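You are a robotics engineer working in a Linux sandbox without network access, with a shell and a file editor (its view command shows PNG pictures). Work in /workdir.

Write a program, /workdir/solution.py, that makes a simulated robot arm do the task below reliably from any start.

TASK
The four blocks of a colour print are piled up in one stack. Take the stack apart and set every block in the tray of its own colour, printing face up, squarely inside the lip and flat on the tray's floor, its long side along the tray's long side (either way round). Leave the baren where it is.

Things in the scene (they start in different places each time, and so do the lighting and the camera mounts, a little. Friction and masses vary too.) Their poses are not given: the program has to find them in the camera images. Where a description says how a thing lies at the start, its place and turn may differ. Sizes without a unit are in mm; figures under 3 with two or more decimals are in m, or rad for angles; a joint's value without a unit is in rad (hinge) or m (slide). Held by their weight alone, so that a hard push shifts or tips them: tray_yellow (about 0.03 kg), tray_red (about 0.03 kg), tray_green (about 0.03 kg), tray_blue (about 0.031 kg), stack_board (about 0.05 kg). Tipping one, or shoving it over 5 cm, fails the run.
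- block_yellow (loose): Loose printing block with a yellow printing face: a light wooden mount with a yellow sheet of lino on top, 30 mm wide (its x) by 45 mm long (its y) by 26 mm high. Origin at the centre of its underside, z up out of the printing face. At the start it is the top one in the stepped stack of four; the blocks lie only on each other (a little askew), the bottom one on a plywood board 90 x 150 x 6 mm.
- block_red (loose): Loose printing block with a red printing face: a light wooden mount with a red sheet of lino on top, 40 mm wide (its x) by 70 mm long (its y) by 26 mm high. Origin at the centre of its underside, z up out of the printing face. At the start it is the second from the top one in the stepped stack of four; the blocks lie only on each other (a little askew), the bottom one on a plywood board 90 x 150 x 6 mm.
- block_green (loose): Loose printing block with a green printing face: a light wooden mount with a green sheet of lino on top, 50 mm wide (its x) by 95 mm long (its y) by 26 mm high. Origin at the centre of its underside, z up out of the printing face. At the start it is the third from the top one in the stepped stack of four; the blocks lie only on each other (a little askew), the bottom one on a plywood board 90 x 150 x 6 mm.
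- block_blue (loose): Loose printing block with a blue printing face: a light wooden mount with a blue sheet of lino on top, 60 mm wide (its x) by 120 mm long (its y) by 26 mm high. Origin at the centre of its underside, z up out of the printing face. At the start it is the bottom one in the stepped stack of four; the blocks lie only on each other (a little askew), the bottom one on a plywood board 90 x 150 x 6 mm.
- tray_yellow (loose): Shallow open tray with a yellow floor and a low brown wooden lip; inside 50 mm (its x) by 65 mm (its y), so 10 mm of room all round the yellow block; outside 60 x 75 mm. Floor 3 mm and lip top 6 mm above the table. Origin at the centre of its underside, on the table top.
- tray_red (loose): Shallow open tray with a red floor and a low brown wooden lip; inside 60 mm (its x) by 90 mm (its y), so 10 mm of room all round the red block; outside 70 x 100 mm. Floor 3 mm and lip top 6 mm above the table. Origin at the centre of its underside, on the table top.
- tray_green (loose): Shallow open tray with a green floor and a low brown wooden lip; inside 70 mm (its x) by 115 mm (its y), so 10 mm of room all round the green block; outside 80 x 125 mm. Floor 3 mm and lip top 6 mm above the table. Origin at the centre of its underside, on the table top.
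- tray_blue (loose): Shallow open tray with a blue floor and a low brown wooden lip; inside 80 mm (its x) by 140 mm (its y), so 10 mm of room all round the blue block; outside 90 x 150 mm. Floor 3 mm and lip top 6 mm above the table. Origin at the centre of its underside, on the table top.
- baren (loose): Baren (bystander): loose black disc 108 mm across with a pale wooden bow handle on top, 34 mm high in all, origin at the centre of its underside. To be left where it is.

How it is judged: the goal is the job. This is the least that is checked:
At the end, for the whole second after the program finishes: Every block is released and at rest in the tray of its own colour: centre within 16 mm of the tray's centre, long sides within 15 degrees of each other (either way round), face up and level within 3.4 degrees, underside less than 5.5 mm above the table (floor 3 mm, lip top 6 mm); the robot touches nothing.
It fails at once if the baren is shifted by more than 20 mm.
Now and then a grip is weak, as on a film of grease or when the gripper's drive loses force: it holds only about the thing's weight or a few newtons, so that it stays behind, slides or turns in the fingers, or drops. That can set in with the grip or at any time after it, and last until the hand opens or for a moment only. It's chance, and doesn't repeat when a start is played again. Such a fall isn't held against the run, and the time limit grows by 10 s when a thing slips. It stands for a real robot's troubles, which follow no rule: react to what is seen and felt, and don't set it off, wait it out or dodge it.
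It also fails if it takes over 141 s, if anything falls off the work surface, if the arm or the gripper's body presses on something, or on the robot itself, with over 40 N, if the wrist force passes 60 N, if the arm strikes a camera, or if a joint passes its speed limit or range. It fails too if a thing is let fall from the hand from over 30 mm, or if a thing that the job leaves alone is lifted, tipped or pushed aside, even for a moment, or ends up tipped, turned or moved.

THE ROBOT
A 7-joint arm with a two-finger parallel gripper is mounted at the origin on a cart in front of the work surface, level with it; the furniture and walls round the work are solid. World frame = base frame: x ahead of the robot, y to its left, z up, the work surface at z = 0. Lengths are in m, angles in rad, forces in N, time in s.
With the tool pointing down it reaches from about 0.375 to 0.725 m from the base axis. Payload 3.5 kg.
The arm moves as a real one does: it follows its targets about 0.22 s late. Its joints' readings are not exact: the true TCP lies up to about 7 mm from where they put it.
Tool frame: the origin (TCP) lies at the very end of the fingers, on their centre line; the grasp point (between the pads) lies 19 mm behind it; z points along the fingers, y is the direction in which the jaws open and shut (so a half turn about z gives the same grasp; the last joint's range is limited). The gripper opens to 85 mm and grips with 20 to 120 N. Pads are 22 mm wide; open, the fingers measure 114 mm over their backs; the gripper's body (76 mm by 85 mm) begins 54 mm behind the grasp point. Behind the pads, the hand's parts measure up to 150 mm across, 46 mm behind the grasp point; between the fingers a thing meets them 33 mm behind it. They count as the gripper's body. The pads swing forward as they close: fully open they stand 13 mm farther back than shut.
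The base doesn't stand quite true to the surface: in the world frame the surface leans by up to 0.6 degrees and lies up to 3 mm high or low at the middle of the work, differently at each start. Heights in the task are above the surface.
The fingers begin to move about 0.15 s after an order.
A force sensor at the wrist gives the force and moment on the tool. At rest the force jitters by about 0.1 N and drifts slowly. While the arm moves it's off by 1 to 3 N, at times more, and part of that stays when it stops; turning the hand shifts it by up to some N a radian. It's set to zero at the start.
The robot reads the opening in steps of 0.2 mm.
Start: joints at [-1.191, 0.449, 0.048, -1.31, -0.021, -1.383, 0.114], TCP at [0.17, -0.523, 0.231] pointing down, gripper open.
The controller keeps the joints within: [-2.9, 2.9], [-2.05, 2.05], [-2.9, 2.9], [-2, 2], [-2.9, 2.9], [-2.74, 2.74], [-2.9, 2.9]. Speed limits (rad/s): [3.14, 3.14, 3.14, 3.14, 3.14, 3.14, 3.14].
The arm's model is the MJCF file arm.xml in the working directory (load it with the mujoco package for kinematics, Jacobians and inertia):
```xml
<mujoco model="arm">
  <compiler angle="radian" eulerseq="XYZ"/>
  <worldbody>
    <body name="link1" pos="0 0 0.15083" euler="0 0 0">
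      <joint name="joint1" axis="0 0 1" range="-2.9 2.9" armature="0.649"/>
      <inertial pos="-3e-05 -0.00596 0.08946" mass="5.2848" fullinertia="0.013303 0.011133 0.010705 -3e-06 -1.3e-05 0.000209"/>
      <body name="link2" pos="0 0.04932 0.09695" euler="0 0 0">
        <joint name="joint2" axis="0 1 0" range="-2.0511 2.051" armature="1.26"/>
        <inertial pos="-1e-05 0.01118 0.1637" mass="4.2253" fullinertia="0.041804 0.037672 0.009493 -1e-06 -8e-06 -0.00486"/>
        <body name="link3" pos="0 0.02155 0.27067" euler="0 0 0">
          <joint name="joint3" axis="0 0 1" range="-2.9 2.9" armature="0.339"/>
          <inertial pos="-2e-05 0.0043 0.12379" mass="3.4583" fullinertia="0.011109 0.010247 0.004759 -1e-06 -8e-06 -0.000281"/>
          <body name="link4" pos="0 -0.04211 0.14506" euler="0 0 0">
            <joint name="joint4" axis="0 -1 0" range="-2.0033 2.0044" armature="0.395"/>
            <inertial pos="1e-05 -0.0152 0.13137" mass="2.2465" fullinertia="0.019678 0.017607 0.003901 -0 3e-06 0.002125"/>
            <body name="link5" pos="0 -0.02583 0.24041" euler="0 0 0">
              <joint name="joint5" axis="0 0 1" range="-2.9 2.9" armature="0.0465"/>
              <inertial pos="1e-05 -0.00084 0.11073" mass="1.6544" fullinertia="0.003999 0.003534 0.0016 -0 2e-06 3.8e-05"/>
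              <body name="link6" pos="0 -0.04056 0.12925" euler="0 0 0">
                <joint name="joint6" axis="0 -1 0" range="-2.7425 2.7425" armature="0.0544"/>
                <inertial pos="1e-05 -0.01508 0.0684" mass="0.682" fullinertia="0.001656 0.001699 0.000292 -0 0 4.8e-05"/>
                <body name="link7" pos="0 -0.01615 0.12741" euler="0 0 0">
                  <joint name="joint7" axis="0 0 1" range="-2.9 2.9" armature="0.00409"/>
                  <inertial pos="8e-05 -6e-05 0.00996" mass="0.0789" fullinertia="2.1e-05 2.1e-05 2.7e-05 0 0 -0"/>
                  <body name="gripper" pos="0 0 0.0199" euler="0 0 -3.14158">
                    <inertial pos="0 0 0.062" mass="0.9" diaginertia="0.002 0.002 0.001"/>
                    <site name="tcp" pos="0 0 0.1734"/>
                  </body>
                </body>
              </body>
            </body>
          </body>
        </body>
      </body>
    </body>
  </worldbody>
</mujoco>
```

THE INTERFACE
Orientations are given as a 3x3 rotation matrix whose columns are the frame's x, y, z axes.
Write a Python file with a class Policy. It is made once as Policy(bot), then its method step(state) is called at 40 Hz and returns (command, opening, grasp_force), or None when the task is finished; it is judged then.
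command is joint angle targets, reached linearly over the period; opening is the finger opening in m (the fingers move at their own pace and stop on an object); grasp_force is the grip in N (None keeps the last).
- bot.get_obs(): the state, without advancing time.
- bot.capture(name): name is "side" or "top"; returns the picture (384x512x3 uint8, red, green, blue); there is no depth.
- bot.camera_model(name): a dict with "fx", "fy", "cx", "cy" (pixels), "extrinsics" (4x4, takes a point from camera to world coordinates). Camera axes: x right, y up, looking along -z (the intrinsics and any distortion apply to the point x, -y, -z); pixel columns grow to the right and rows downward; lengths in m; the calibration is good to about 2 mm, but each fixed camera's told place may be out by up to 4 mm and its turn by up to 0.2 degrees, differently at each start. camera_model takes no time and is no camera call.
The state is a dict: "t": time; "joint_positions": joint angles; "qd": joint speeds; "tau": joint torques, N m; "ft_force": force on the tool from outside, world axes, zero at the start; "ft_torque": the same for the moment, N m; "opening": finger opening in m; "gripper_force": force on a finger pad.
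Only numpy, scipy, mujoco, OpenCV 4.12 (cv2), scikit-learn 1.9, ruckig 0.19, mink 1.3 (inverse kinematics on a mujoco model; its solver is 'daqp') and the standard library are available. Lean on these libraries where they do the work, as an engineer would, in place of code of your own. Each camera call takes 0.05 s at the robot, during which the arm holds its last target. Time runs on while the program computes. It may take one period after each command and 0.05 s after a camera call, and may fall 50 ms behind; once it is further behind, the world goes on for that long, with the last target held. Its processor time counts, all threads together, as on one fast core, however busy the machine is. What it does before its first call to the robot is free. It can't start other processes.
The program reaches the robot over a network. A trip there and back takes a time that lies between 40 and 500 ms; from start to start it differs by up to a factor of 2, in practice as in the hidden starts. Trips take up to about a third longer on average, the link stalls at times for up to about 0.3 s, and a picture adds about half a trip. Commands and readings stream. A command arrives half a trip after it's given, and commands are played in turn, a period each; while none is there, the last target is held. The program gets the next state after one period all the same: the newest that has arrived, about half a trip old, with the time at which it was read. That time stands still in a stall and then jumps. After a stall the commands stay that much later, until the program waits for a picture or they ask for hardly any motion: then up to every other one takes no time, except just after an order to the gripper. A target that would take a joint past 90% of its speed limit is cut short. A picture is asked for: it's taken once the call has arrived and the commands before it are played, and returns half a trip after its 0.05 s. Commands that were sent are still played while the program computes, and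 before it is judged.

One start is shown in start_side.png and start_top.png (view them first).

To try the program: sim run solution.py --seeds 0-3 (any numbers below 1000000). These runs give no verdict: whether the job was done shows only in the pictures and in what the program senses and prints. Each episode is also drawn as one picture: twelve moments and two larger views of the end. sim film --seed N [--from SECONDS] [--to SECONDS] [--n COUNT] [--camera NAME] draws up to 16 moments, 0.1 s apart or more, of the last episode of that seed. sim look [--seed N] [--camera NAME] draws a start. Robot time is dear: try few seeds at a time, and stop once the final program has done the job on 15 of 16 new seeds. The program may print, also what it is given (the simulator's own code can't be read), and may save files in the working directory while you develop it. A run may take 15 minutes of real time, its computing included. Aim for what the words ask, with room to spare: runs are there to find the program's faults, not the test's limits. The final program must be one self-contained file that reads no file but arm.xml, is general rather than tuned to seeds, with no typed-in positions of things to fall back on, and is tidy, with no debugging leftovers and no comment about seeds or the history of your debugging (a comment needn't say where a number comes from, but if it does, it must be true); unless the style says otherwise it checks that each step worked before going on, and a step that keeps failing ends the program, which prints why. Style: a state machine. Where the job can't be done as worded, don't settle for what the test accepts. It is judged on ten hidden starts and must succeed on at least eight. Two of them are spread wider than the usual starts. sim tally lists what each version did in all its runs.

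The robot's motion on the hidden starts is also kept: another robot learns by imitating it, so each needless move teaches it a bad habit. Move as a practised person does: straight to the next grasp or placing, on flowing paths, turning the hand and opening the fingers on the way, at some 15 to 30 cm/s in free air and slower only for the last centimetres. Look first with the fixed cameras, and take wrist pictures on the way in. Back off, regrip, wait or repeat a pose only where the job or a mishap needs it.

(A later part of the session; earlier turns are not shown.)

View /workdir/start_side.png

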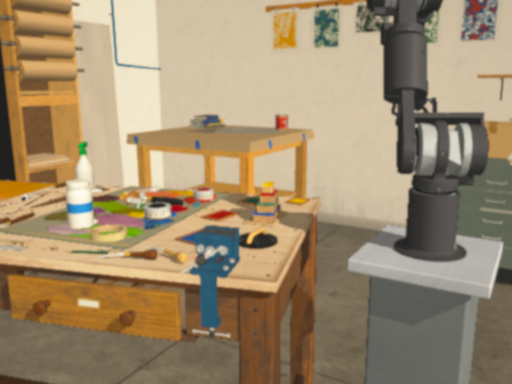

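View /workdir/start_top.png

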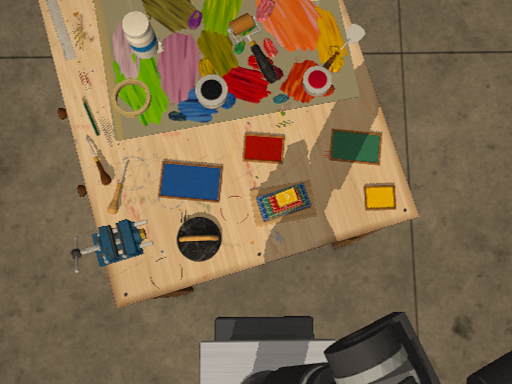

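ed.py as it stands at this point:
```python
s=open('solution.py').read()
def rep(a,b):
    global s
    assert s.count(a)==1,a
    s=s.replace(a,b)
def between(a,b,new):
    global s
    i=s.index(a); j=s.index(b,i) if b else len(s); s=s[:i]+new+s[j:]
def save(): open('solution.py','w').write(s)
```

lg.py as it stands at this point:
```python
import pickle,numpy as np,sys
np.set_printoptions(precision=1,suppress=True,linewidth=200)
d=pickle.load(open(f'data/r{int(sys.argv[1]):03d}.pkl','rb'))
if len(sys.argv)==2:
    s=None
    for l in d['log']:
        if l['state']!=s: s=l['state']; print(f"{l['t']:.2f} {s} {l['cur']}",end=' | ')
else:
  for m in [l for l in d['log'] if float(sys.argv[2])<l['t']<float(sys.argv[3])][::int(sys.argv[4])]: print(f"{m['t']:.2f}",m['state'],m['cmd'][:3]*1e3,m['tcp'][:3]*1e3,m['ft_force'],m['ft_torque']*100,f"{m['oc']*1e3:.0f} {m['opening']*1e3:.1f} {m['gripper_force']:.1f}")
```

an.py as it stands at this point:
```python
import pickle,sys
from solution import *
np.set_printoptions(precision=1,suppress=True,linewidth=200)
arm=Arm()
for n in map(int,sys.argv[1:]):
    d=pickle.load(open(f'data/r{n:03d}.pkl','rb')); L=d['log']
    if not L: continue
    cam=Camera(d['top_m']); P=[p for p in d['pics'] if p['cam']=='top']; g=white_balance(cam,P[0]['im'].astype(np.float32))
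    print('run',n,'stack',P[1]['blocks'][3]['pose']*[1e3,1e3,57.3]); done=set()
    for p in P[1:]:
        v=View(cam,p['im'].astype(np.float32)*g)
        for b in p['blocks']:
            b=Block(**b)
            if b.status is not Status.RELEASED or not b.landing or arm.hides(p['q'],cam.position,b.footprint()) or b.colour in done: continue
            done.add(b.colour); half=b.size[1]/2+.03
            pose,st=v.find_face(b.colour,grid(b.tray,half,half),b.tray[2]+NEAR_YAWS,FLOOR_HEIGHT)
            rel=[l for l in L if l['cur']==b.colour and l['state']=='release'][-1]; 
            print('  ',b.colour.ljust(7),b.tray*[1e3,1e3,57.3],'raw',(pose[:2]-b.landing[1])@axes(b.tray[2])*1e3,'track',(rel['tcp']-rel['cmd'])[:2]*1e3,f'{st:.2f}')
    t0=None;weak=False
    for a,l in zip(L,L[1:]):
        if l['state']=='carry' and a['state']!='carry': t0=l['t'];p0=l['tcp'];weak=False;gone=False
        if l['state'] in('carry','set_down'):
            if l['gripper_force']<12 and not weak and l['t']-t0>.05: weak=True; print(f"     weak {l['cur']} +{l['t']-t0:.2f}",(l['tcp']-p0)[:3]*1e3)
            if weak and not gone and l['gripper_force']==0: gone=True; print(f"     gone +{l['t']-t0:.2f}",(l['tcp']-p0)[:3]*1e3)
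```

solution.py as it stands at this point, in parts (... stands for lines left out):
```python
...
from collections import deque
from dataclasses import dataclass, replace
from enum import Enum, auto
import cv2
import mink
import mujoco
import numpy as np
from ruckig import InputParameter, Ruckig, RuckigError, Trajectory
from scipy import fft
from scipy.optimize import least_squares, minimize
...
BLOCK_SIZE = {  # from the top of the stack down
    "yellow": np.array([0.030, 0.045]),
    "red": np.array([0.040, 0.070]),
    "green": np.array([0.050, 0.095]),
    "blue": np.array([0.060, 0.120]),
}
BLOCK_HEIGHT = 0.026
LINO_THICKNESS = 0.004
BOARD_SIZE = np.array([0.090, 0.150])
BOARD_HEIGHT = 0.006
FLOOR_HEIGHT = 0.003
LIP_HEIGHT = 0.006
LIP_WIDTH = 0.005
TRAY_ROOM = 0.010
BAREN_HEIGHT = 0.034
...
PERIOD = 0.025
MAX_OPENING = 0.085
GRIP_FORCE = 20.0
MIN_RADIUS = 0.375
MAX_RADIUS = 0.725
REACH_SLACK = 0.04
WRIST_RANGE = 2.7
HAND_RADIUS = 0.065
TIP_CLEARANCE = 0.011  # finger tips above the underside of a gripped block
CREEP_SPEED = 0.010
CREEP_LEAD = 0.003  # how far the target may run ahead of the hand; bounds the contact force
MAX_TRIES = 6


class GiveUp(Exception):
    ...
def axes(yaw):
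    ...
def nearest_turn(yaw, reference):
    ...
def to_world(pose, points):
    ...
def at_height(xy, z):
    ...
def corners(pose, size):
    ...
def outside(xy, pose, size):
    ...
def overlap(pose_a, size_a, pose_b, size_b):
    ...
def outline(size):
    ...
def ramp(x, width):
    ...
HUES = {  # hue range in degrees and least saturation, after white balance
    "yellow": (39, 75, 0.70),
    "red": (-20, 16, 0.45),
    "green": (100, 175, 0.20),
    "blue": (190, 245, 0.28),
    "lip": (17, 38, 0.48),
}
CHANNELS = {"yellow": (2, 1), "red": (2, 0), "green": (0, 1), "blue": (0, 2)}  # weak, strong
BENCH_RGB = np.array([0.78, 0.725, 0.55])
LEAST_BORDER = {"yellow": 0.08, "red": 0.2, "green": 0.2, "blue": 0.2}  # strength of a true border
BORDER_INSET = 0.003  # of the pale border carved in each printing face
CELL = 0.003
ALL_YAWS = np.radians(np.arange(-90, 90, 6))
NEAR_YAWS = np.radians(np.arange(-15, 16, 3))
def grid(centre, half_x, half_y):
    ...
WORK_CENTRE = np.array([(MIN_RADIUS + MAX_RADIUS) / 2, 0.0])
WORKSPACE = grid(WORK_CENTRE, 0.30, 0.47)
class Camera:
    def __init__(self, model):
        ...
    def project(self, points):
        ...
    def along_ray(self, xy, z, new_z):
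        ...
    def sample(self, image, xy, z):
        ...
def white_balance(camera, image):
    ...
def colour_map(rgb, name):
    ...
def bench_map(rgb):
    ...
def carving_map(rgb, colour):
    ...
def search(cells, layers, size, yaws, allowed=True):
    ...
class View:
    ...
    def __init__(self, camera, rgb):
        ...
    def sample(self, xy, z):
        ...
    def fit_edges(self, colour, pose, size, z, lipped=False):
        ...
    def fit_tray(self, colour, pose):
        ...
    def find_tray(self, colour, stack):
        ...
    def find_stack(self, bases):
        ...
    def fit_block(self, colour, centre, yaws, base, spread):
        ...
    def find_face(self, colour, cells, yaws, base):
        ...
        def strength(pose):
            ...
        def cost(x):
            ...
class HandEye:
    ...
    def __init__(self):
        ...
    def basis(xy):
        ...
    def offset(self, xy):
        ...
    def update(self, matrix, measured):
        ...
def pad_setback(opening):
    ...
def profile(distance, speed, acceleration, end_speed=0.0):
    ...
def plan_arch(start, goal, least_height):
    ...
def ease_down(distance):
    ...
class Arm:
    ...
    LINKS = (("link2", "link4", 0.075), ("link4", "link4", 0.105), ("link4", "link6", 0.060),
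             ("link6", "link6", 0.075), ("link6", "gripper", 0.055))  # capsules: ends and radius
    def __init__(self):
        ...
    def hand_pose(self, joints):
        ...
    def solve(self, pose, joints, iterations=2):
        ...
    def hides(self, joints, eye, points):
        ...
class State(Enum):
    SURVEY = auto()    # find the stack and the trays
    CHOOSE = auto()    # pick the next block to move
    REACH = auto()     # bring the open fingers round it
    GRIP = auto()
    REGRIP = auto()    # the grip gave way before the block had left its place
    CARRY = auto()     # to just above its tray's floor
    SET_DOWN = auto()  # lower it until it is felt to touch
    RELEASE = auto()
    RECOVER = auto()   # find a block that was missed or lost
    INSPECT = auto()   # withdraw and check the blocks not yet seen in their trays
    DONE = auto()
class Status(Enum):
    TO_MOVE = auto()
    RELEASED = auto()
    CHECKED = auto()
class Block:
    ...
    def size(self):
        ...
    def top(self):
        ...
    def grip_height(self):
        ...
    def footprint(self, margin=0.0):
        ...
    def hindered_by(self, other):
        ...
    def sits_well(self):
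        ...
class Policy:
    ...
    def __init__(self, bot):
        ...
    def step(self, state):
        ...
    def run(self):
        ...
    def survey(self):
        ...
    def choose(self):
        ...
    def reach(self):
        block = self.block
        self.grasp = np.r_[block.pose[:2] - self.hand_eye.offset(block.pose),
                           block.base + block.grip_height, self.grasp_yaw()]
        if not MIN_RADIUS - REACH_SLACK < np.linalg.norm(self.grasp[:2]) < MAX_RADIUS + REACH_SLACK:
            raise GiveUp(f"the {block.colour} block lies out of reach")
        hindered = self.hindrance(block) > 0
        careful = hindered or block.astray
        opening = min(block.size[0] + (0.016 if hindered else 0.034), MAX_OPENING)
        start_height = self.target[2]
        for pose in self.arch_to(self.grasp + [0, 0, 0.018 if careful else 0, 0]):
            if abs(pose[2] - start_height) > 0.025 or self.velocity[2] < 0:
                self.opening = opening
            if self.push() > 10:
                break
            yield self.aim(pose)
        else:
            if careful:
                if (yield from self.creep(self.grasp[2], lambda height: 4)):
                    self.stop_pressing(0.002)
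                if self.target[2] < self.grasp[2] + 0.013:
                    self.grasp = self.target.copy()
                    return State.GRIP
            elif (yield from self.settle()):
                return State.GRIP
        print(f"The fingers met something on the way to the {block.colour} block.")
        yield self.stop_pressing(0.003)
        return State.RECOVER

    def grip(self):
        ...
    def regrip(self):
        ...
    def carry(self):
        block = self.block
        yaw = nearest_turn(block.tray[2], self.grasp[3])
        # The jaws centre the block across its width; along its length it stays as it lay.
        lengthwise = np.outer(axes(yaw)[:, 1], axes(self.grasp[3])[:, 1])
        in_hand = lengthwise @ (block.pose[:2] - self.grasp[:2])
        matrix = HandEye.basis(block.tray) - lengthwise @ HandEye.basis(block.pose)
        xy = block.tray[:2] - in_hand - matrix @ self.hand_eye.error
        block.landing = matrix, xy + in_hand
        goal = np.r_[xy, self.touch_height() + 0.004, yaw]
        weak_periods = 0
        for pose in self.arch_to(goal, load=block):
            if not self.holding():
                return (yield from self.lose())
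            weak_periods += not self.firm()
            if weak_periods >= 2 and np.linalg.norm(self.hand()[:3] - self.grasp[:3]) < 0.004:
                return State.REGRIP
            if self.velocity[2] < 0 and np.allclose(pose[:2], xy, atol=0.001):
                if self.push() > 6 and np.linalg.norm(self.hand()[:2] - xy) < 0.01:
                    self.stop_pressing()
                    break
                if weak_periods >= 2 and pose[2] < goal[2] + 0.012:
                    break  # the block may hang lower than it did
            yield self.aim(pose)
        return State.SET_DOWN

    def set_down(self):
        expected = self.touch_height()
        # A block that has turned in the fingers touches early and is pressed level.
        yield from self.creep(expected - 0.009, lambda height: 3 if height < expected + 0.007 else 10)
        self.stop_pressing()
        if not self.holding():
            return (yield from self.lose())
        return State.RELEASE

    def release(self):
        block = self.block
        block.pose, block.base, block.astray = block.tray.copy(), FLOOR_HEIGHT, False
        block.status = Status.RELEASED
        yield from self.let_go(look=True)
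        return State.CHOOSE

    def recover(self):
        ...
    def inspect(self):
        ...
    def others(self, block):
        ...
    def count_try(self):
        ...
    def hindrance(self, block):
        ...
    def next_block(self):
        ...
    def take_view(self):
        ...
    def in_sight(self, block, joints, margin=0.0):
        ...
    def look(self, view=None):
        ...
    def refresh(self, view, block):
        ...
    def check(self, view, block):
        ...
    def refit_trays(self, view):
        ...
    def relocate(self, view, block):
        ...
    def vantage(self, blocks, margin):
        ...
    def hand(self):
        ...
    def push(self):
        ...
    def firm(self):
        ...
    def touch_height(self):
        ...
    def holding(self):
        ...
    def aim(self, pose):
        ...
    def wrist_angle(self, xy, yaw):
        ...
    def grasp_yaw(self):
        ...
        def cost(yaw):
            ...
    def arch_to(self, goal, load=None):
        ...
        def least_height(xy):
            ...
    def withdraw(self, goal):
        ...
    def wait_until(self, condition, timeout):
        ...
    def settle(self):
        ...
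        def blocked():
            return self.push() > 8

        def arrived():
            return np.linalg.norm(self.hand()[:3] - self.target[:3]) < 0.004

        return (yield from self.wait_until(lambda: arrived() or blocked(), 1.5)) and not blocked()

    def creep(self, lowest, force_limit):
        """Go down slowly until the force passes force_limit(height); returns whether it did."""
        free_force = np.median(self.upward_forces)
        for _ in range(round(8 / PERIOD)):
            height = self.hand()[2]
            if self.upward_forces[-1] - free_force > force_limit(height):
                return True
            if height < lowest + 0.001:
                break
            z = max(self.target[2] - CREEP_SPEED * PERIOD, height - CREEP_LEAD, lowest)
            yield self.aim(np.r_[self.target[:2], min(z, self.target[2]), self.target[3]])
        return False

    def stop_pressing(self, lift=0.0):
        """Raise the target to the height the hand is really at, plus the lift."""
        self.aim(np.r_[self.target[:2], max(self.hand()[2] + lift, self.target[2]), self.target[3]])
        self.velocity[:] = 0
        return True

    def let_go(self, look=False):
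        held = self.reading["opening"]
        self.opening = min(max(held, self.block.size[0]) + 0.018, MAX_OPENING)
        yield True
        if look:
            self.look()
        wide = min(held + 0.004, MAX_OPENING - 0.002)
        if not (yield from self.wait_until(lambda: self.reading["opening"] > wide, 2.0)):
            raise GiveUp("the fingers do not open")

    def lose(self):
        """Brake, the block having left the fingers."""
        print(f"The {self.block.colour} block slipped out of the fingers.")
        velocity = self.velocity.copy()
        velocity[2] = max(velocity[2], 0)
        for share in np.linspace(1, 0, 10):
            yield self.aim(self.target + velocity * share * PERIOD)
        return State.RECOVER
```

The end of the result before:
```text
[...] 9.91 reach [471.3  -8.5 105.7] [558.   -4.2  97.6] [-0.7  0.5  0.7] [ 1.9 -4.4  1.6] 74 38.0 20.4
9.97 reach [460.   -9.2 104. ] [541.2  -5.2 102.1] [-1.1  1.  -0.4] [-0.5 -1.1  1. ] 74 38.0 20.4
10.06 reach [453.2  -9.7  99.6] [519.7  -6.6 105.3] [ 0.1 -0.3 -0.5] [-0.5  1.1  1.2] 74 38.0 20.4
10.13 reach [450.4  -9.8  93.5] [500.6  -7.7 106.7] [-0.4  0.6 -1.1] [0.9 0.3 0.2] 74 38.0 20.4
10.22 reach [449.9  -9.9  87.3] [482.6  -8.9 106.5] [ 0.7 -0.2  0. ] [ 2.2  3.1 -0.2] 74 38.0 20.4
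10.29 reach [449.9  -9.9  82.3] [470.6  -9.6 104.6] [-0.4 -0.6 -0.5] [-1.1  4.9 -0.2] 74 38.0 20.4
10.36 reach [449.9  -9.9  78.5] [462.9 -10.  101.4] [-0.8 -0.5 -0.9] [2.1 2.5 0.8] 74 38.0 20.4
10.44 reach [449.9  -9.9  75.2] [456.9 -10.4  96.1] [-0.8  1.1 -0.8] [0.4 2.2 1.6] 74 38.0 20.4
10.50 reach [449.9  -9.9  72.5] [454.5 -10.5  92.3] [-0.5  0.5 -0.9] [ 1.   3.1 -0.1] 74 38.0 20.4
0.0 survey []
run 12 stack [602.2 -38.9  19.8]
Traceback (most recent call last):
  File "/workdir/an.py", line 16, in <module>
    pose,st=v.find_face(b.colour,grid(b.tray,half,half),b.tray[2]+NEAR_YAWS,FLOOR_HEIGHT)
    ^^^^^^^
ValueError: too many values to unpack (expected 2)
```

```bash
cd /workdir; python3 - <<'E'
from ed import *
rep("TIP_CLEARANCE = 0.011","TIP_CLEARANCE = 0.0125")
between("    def set_down(self):","        self.stop_pressing()",'''    def set_down(self):
        expected = self.touch_height()

        def landed(height, force):
            if height > expected + 0.007:
                return force > 10  # a block that has turned in the fingers is pressed level
            # In a weak grip the block slides up the pads, with only a small step in the force.
            step = min(list(self.upward_forces)[-3:]) - np.median(self.upward_forces)
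            return force > 3 or step > 1

        yield from self.creep(expected - 0.006, landed)  # any lower, the finger tips near the lip
''')
rep("lambda height: 4))","lambda height, force: force > 4))")
rep('''    def creep(self, lowest, force_limit):
        """Go down slowly until the force passes force_limit(height); returns whether it did."""''','''    def creep(self, lowest, touched):
        """Go down slowly until touched(height, upward force) holds; returns whether it did."""''')
rep("if self.upward_forces[-1] - free_force > force_limit(height):","if touched(height, self.upward_forces[-1] - free_force):")
between("    def let_go(","    def lose(self)",'''    def let_go(self, look=False):
        held = max(self.reading["opening"], self.block.size[0])
        wide = min(held + 0.018, MAX_OPENING)

        def opened():
            return self.reading["opening"] > wide - 0.006

        self.opening = wide
        yield True
        if look:
            self.look()
        if (yield from self.wait_until(opened, 1.0)):
            return
        print("The fingers are caught; easing them and lifting clear.")
        self.opening = min(held + 0.004, wide)
        yield from self.wait_until(lambda: self.reading["opening"] < self.opening + 0.001, 0.6)
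        start = self.target
        for rise in profile(0.012, 0.05, 0.3):
            yield self.aim(start + [0, 0, rise, 0])
        self.opening = wide
        if not (yield from self.wait_until(opened, 1.5)):
            raise GiveUp("the fingers do not open")

''')
save()
E
sed -i 's/pose,st=v.find_face(\(.*\))$/pose=v.find_face(\1); st=0/' an.py faces.py;  python3 lg.py 14 | cut -c1-150; python3 lg.py 14 3.8 7.6 3 | cut -c1-130;python3 faces.py y 12 14 15 16 17 10 11 7
```

View /workdir/pics/v.png

View /workdir/pics/part_0_23.png

```text
0.00 reach yellow | 4.23 grip yellow | 4.70 carry yellow | 6.46 set_down yellow | 8.96 release yellow | 9.21 reach red | 11.81 grip red | 12.32 carry 
3.81 reach [456.1 -40.6  99.8] [454.7 -42.8 121.3] [-0.3 -0.   0.5] [ 3.5 -2.  -0.7] 64 64.1 0.0
3.88 reach [456.1 -40.6  97.5] [455.5 -41.5 114.6] [ 0.4  0.2 -0.1] [ 0.1 -1.4 -1.3] 64 64.1 0.0
3.96 reach [456.1 -40.6  95.9] [455.9 -41.  109.3] [-0.4  0.1  0.4] [ 1.  -1.2 -2.5] 64 64.1 0.0
4.03 reach [456.1 -40.6  94.8] [456.  -40.9 105.1] [-0.7  0.1  0.1] [ 0.9 -1.4 -0.1] 64 64.1 0.0
4.11 reach [456.1 -40.6  94.3] [456.1 -40.8 101.7] [ 0.3 -0.1  0.5] [ 0.9 -1.2 -0.7] 64 64.1 0.0
4.18 reach [456.1 -40.6  94.2] [456.1 -40.8  99.1] [-0.3  0.3  0.2] [-0.7 -1.4  0.5] 64 64.1 0.0
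4.26 grip [456.1 -40.6  94.2] [456.1 -40.9  97.2] [-0.2 -0.2 -0.1] [ 0.4 -0.2 -1.5] 0 64.1 0.0
4.33 grip [456.1 -40.6  94.2] [456.1 -40.8  95.9] [-0.  -0.1  0. ] [ 0.2 -0.6 -2.2] 0 64.1 0.0
4.41 grip [456.1 -40.6  94.2] [456.1 -40.8  95.2] [-0.3 -0.5  0.2] [-1.1 -0.7  0.7] 0 64.1 0.0
4.48 grip [456.1 -40.6  94.2] [456.1 -40.7  94.8] [-0.3 -0.1  0.2] [ 0.3 -1.7  1.1] 0 60.6 0.0
4.56 grip [456.1 -40.6  94.2] [456.1 -40.7  94.5] [-0.3 -0.2 -0.1] [-0.7 -1.  -0.8] 0 49.7 0.0
4.63 grip [456.1 -40.6  94.2] [456.2 -40.7  94.4] [0.1 0.1 0.2] [-0.7 -4.   0.6] 0 38.2 0.0
4.70 carry [456.1 -40.6  94.2] [456.2 -40.7  94.5] [-0.1 -0.1  3.8] [-2.7  6.3 -0.9] 0 29.4 20.4
4.78 carry [456.1 -40.6  94.6] [456.2 -40.7  94.5] [-0.1  0.1  7.2] [5.9 0.6 0.8] 0 29.4 20.6
4.86 carry [456.1 -40.6  97.3] [456.2 -40.7  94.5] [-0.1  0.1  7.3] [ 3.9 -1.1  0.5] 0 29.4 20.6
4.93 carry [456.2 -40.7 103.3] [456.2 -40.7  94.5] [-0.3  0.   7.1] [ 5.5 -0.3 -0.2] 0 29.4 20.6
5.01 carry [457.3 -41.6 110.8] [456.2 -40.7  94.5] [-0.2  0.4  6.7] [ 7.9 -0.6 -0.1] 0 29.4 20.6
5.08 carry [460.9 -44.8 117.5] [455.2 -40.6  94.6] [-0.4 -0.1 -0.9] [ 2.2  0.2 -0. ] 0 29.4 19.9
5.16 carry [467.8 -51.  121.3] [453.3 -40.8  97.5] [-0.5  0.4 -1.4] [ 0.5 -0.2  0.2] 0 29.4 19.9
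5.23 carry [478.1 -60.1 122.2] [454.6 -41.1 103.2] [-1.   0.1 -0.8] [1.2 0.8 0.1] 0 29.4 19.9
5.31 carry [491.5 -72.  122.2] [458.1 -42.6 109.5] [-0.5  0.2 -0. ] [ 2.4  0.2 -1.1] 0 29.4 19.9
5.38 carry [506.7 -85.5 122.2] [463.7 -46.6 115.5] [-0.5  0.3 -0.2] [ 3.6  0.1 -0.9] 0 29.4 19.9
5.46 carry [522.4 -99.5 122.2] [471.5 -53.  119.4] [-0.4  0.9 -0.5] [ 4.5  3.3 -0.8] 0 29.4 19.9
5.53 carry [ 538.1 -113.4  122.2] [481.6 -61.7 121.6] [-1.3  1.3 -0.9] [ 4.7  2.6 -0.5] 0 29.4 19.9
5.61 carry [ 553.8 -127.4  122. ] [494.  -72.4 122.8] [-0.3 -0.6 -0.2] [ 1.8  2.5 -1.6] 0 29.4 19.9
5.68 carry [ 569.5 -141.3  120.2] [507.9 -84.5 123.5] [-0.2 -0.8 -0.4] [ 2.2 -0.1 -2. ] 0 29.4 19.9
5.76 carry [ 585.2 -155.2  115.5] [522.6 -97.4 123.9] [-0.2 -0.6  0.2] [ 1.9 -1.7 -1.2] 0 29.4 19.9
5.83 carry [ 600.9 -169.2  107.4] [ 536.2 -109.4  123.9] [ 0.7 -0.3  0.2] [ 0.8  0.5 -0.6] 0 29.4 19.9
5.91 carry [ 616.6 -183.1   96.5] [ 553.4 -124.7  122.9] [-0.5 -0.1 -0.5] [ 0.1 -1.3  0.3] 0 29.4 19.9
5.98 carry [ 632.2 -196.9   84. ] [ 569.2 -138.7  120.1] [0.7 1.  0.4] [ 0.6 -1.7 -1.8] 0 29.2 24.0
6.06 carry [ 646.4 -209.6   71.2] [ 585.  -152.8  115.1] [-0.9 -0.1 -0.1] [-0.  -0.6  1.3] 0 29.8 4.0
6.12 carry [ 658.  -219.8   58.6] [ 599.  -165.4  108.4] [ 0.3 -0.1  0.9] [ 1.6 -1.2 -1.6] 0 29.2 25.2
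6.21 carry [ 666.1 -227.1   47.4] [ 616.4 -181.    97.8] [ 0.3 -1.2 -0.3] [ 0.9 -2.  -0.3] 0 29.2 25.2
6.28 carry [ 670.9 -231.3   38.9] [ 632.1 -194.8   86.6] [-0.5 -0.5 -0.5] [-0.6  0.1 -0.9] 0 29.2 25.2
6.36 carry [ 672.8 -233.    33.3] [ 644.7 -207.7   74.8] [ 1.3 -0.2 -1. ] [ 0.2 -4.2  2.3] 0 29.2 25.2
6.43 carry [ 673.1 -233.2   29.3] [ 654.3 -218.9   63.2] [ 0.2 -0.6 -0.9] [-6.7 -3.3 -0.6] 0 29.2 25.2
6.50 set_down [ 673.1 -233.2   29.3] [ 661.1 -225.1   53.9] [ 0.4 -0.2 -0.6] [-3.  -3.  -2.3] 0 29.2 25.2
6.58 set_down [ 673.1 -233.2   29.3] [ 666.6 -230.4   44.6] [-0.1 -0.4 -0.5] [-1.4 -5.  -0.4] 0 29.2 25.2
6.66 set_down [ 673.1 -233.2   29.3] [ 669.3 -232.8   38.6] [-0.3  0.3 -0.7] [-0.9 -2.5 -0.1] 0 29.2 25.2
6.72 set_down [ 673.1 -233.2   29.3] [ 670.6 -233.6   35.5] [-0.2  0.4 -0.5] [-0.1 -1.6 -0.1] 0 29.2 25.2
6.72 set_down [ 673.1 -233.2   29.3] [ 670.6 -233.6   35.5] [-0.2  0.4 -0.5] [-0.1 -1.6 -0.1] 0 29.2 25.2
6.72 set_down [ 673.1 -233.2   29.3] [ 670.6 -233.6   35.5] [-0.2  0.4 -0.5] [-0.1 -1.6 -0.1] 0 29.2 25.2
6.95 set_down [ 673.1 -233.2   28.8] [ 672.8 -234.    30.8] [ 0.  -0.2 -0.3] [ 1.8 -1.4  1. ] 0 29.2 25.2
7.03 set_down [ 673.1 -233.2   28. ] [ 672.9 -234.    30.2] [-0.3 -0.  -0.4] [ 0.5 -0.4 -1.7] 0 29.2 25.2
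7.11 set_down [ 673.1 -233.2   27.3] [ 672.9 -234.1   29.9] [-0.  -0.1 -0.5] [ 0.5 -1.3 -0.9] 0 29.2 25.2
7.17 set_down [ 673.1 -233.2   26.7] [ 672.9 -234.1   29.7] [-0.2 -0.1 -0.6] [ 1.8 -1.  -2.4] 0 29.2 25.2
7.26 set_down [ 673.1 -233.2   26.2] [ 672.8 -234.    29.2] [-0.1 -0.2 -0.7] [-0.5  0.7 -1. ] 0 29.2 25.2
7.33 set_down [ 673.1 -233.2   25.8] [ 672.8 -233.7   28.8] [-0.2  0.  -0.6] [ 1.2 -1.3 -0.9] 0 29.2 25.2
7.41 set_down [ 673.1 -233.2   25.1] [ 672.9 -233.2   28.1] [-0.3 -0.2 -0.4] [ 0.2 -2.8 -0.8] 0 29.2 25.2
7.48 set_down [ 673.1 -233.2   24.6] [ 673.4 -233.    27.6] [-0.5 -0.1 -0.4] [ 1.7 -0.6 -0.8] 0 29.2 25.2
7.56 set_down [ 673.1 -233.2   24.2] [ 673.7 -232.9   27.2] [-0.  -0.1 -0.6] [ 1.1 -0.6 -1.2] 0 29.2 25.2
Traceback (most recent call last):
  File "/workdir/faces.py", line 11, in <module>
    b=Block(**b)
TypeError: Block.__init__() got an unexpected keyword argument 'leaning'. Did you mean 'landing'?
```

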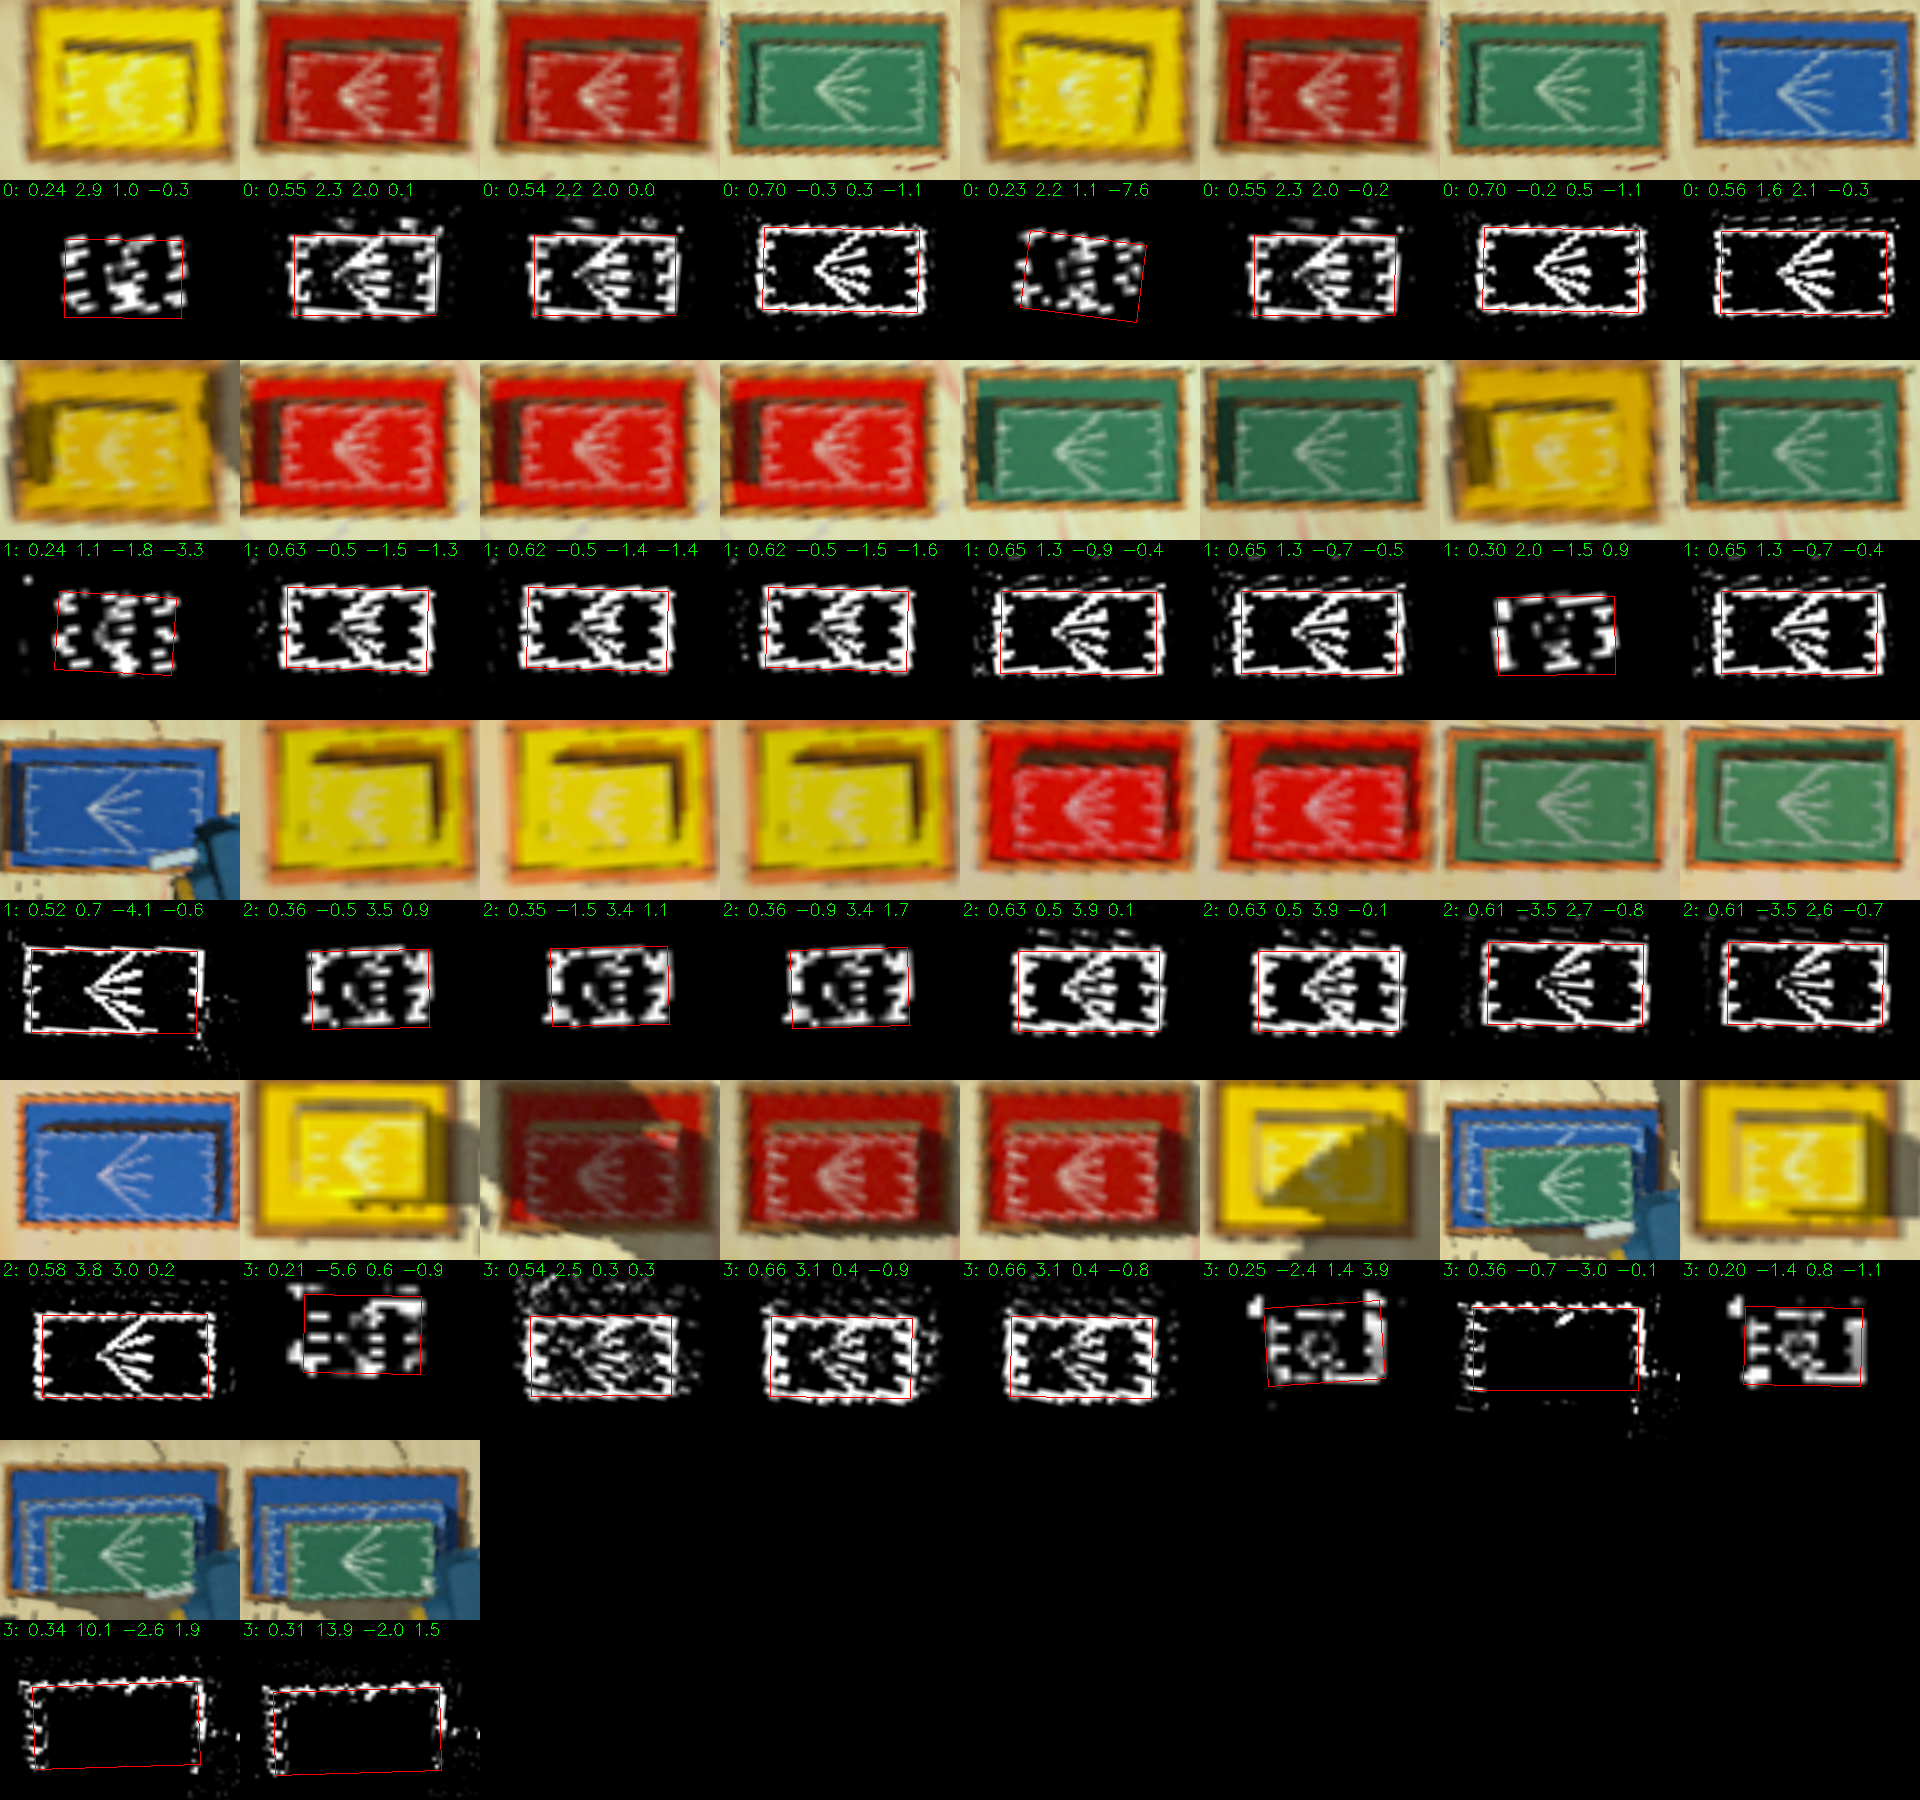

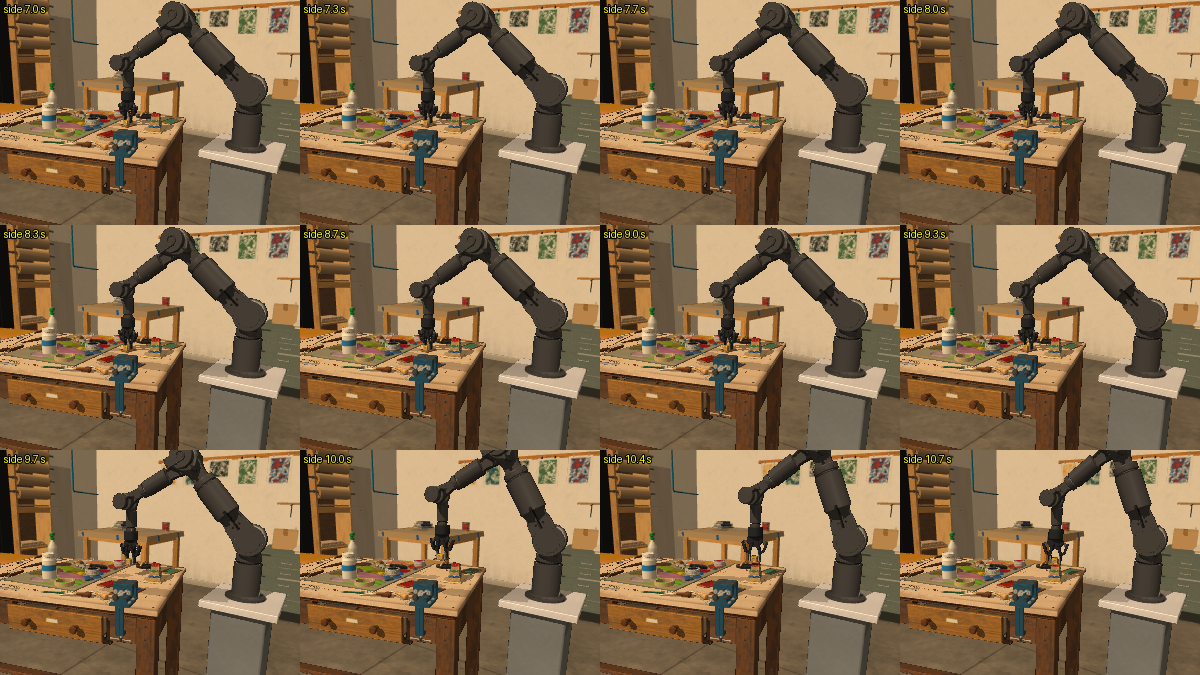

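```bash
cd /workdir; sed -i "s/b=Block(\*\*b)/b.pop('leaning',0); b=Block(**b)/" faces.py an.py; python3 faces.py y 12 14 15 16 17 10 11 7; python3 - <<'E'
import pickle,numpy as np,itertools
for n in range(18):
    L=pickle.load(open(f'data/r{n:03d}.pkl','rb'))['log']
    print(n,[ (k[1][0],*np.percentile([l['gripper_force'] for l in list(g)[3:]]or[0],[0,50]).round(0).tolist()) for k,g in itertools.groupby(L,lambda l:(l['state'],l['cur'])) if k[0]=='carry'])
E
```

View /workdir/pics/v.png

```text
0 [('y', 20.0, 20.0), ('r', 20.0, 20.0), ('g', 22.0, 22.0), ('b', 23.0, 23.0), ('y', 18.0, 19.0)]
1 [('y', 20.0, 20.0), ('r', 20.0, 20.0), ('g', 21.0, 21.0), ('b', 22.0, 22.0), ('y', 0.0, 0.0)]
2 [('y', 21.0, 21.0), ('r', 21.0, 21.0), ('g', 21.0, 21.0), ('b', 22.0, 22.0)]
3 [('y', 21.0, 21.0), ('r', 20.0, 20.0), ('g', 0.0, 6.0), ('b', 21.0, 22.0), ('y', 0.0, 1.0), ('y', 21.0, 21.0)]
4 [('y', 21.0, 21.0), ('r', 20.0, 20.0), ('g', 22.0, 22.0), ('b', 22.0, 22.0)]
5 [('y', 21.0, 21.0), ('r', 21.0, 21.0), ('g', 21.0, 21.0), ('b', 22.0, 22.0)]
6 [('y', 0.0, 1.0), ('y', 21.0, 21.0), ('r', 20.0, 20.0), ('g', 0.0, 6.0), ('g', 21.0, 21.0), ('b', 22.0, 22.0)]
7 [('y', 21.0, 21.0), ('r', 20.0, 20.0), ('g', 10.0, 27.0), ('b', 22.0, 22.0)]
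8 []
9 [('y', 21.0, 21.0), ('r', 21.0, 21.0), ('g', 0.0, 3.0)]
10 [('y', 21.0, 21.0), ('r', 21.0, 21.0), ('g', 0.0, 3.0), ('g', 22.0, 22.0), ('b', 22.0, 22.0)]
11 [('y', 21.0, 21.0), ('r', 20.0, 20.0), ('g', 22.0, 22.0), ('b', 0.0, 22.0), ('b', 0.0, 6.0), ('b', 22.0, 22.0)]
12 [('y', 21.0, 21.0), ('r', 21.0, 21.0), ('g', 21.0, 21.0), ('b', 22.0, 22.0)]
13 [('y', 14.0, 14.0)]
14 [('y', 4.0, 20.0), ('r', 20.0, 20.0), ('g', 21.0, 21.0), ('b', 22.0, 22.0)]
15 [('y', 21.0, 21.0), ('r', 21.0, 21.0), ('g', 21.0, 21.0), ('b', 22.0, 22.0)]
16 [('y', 21.0, 21.0), ('r', 21.0, 21.0), ('g', 21.0, 21.0), ('b', 22.0, 22.0)]
17 [('y', 21.0, 21.0), ('r', 20.0, 20.0), ('g', 21.0, 21.0), ('b', 22.0, 22.0)]
```

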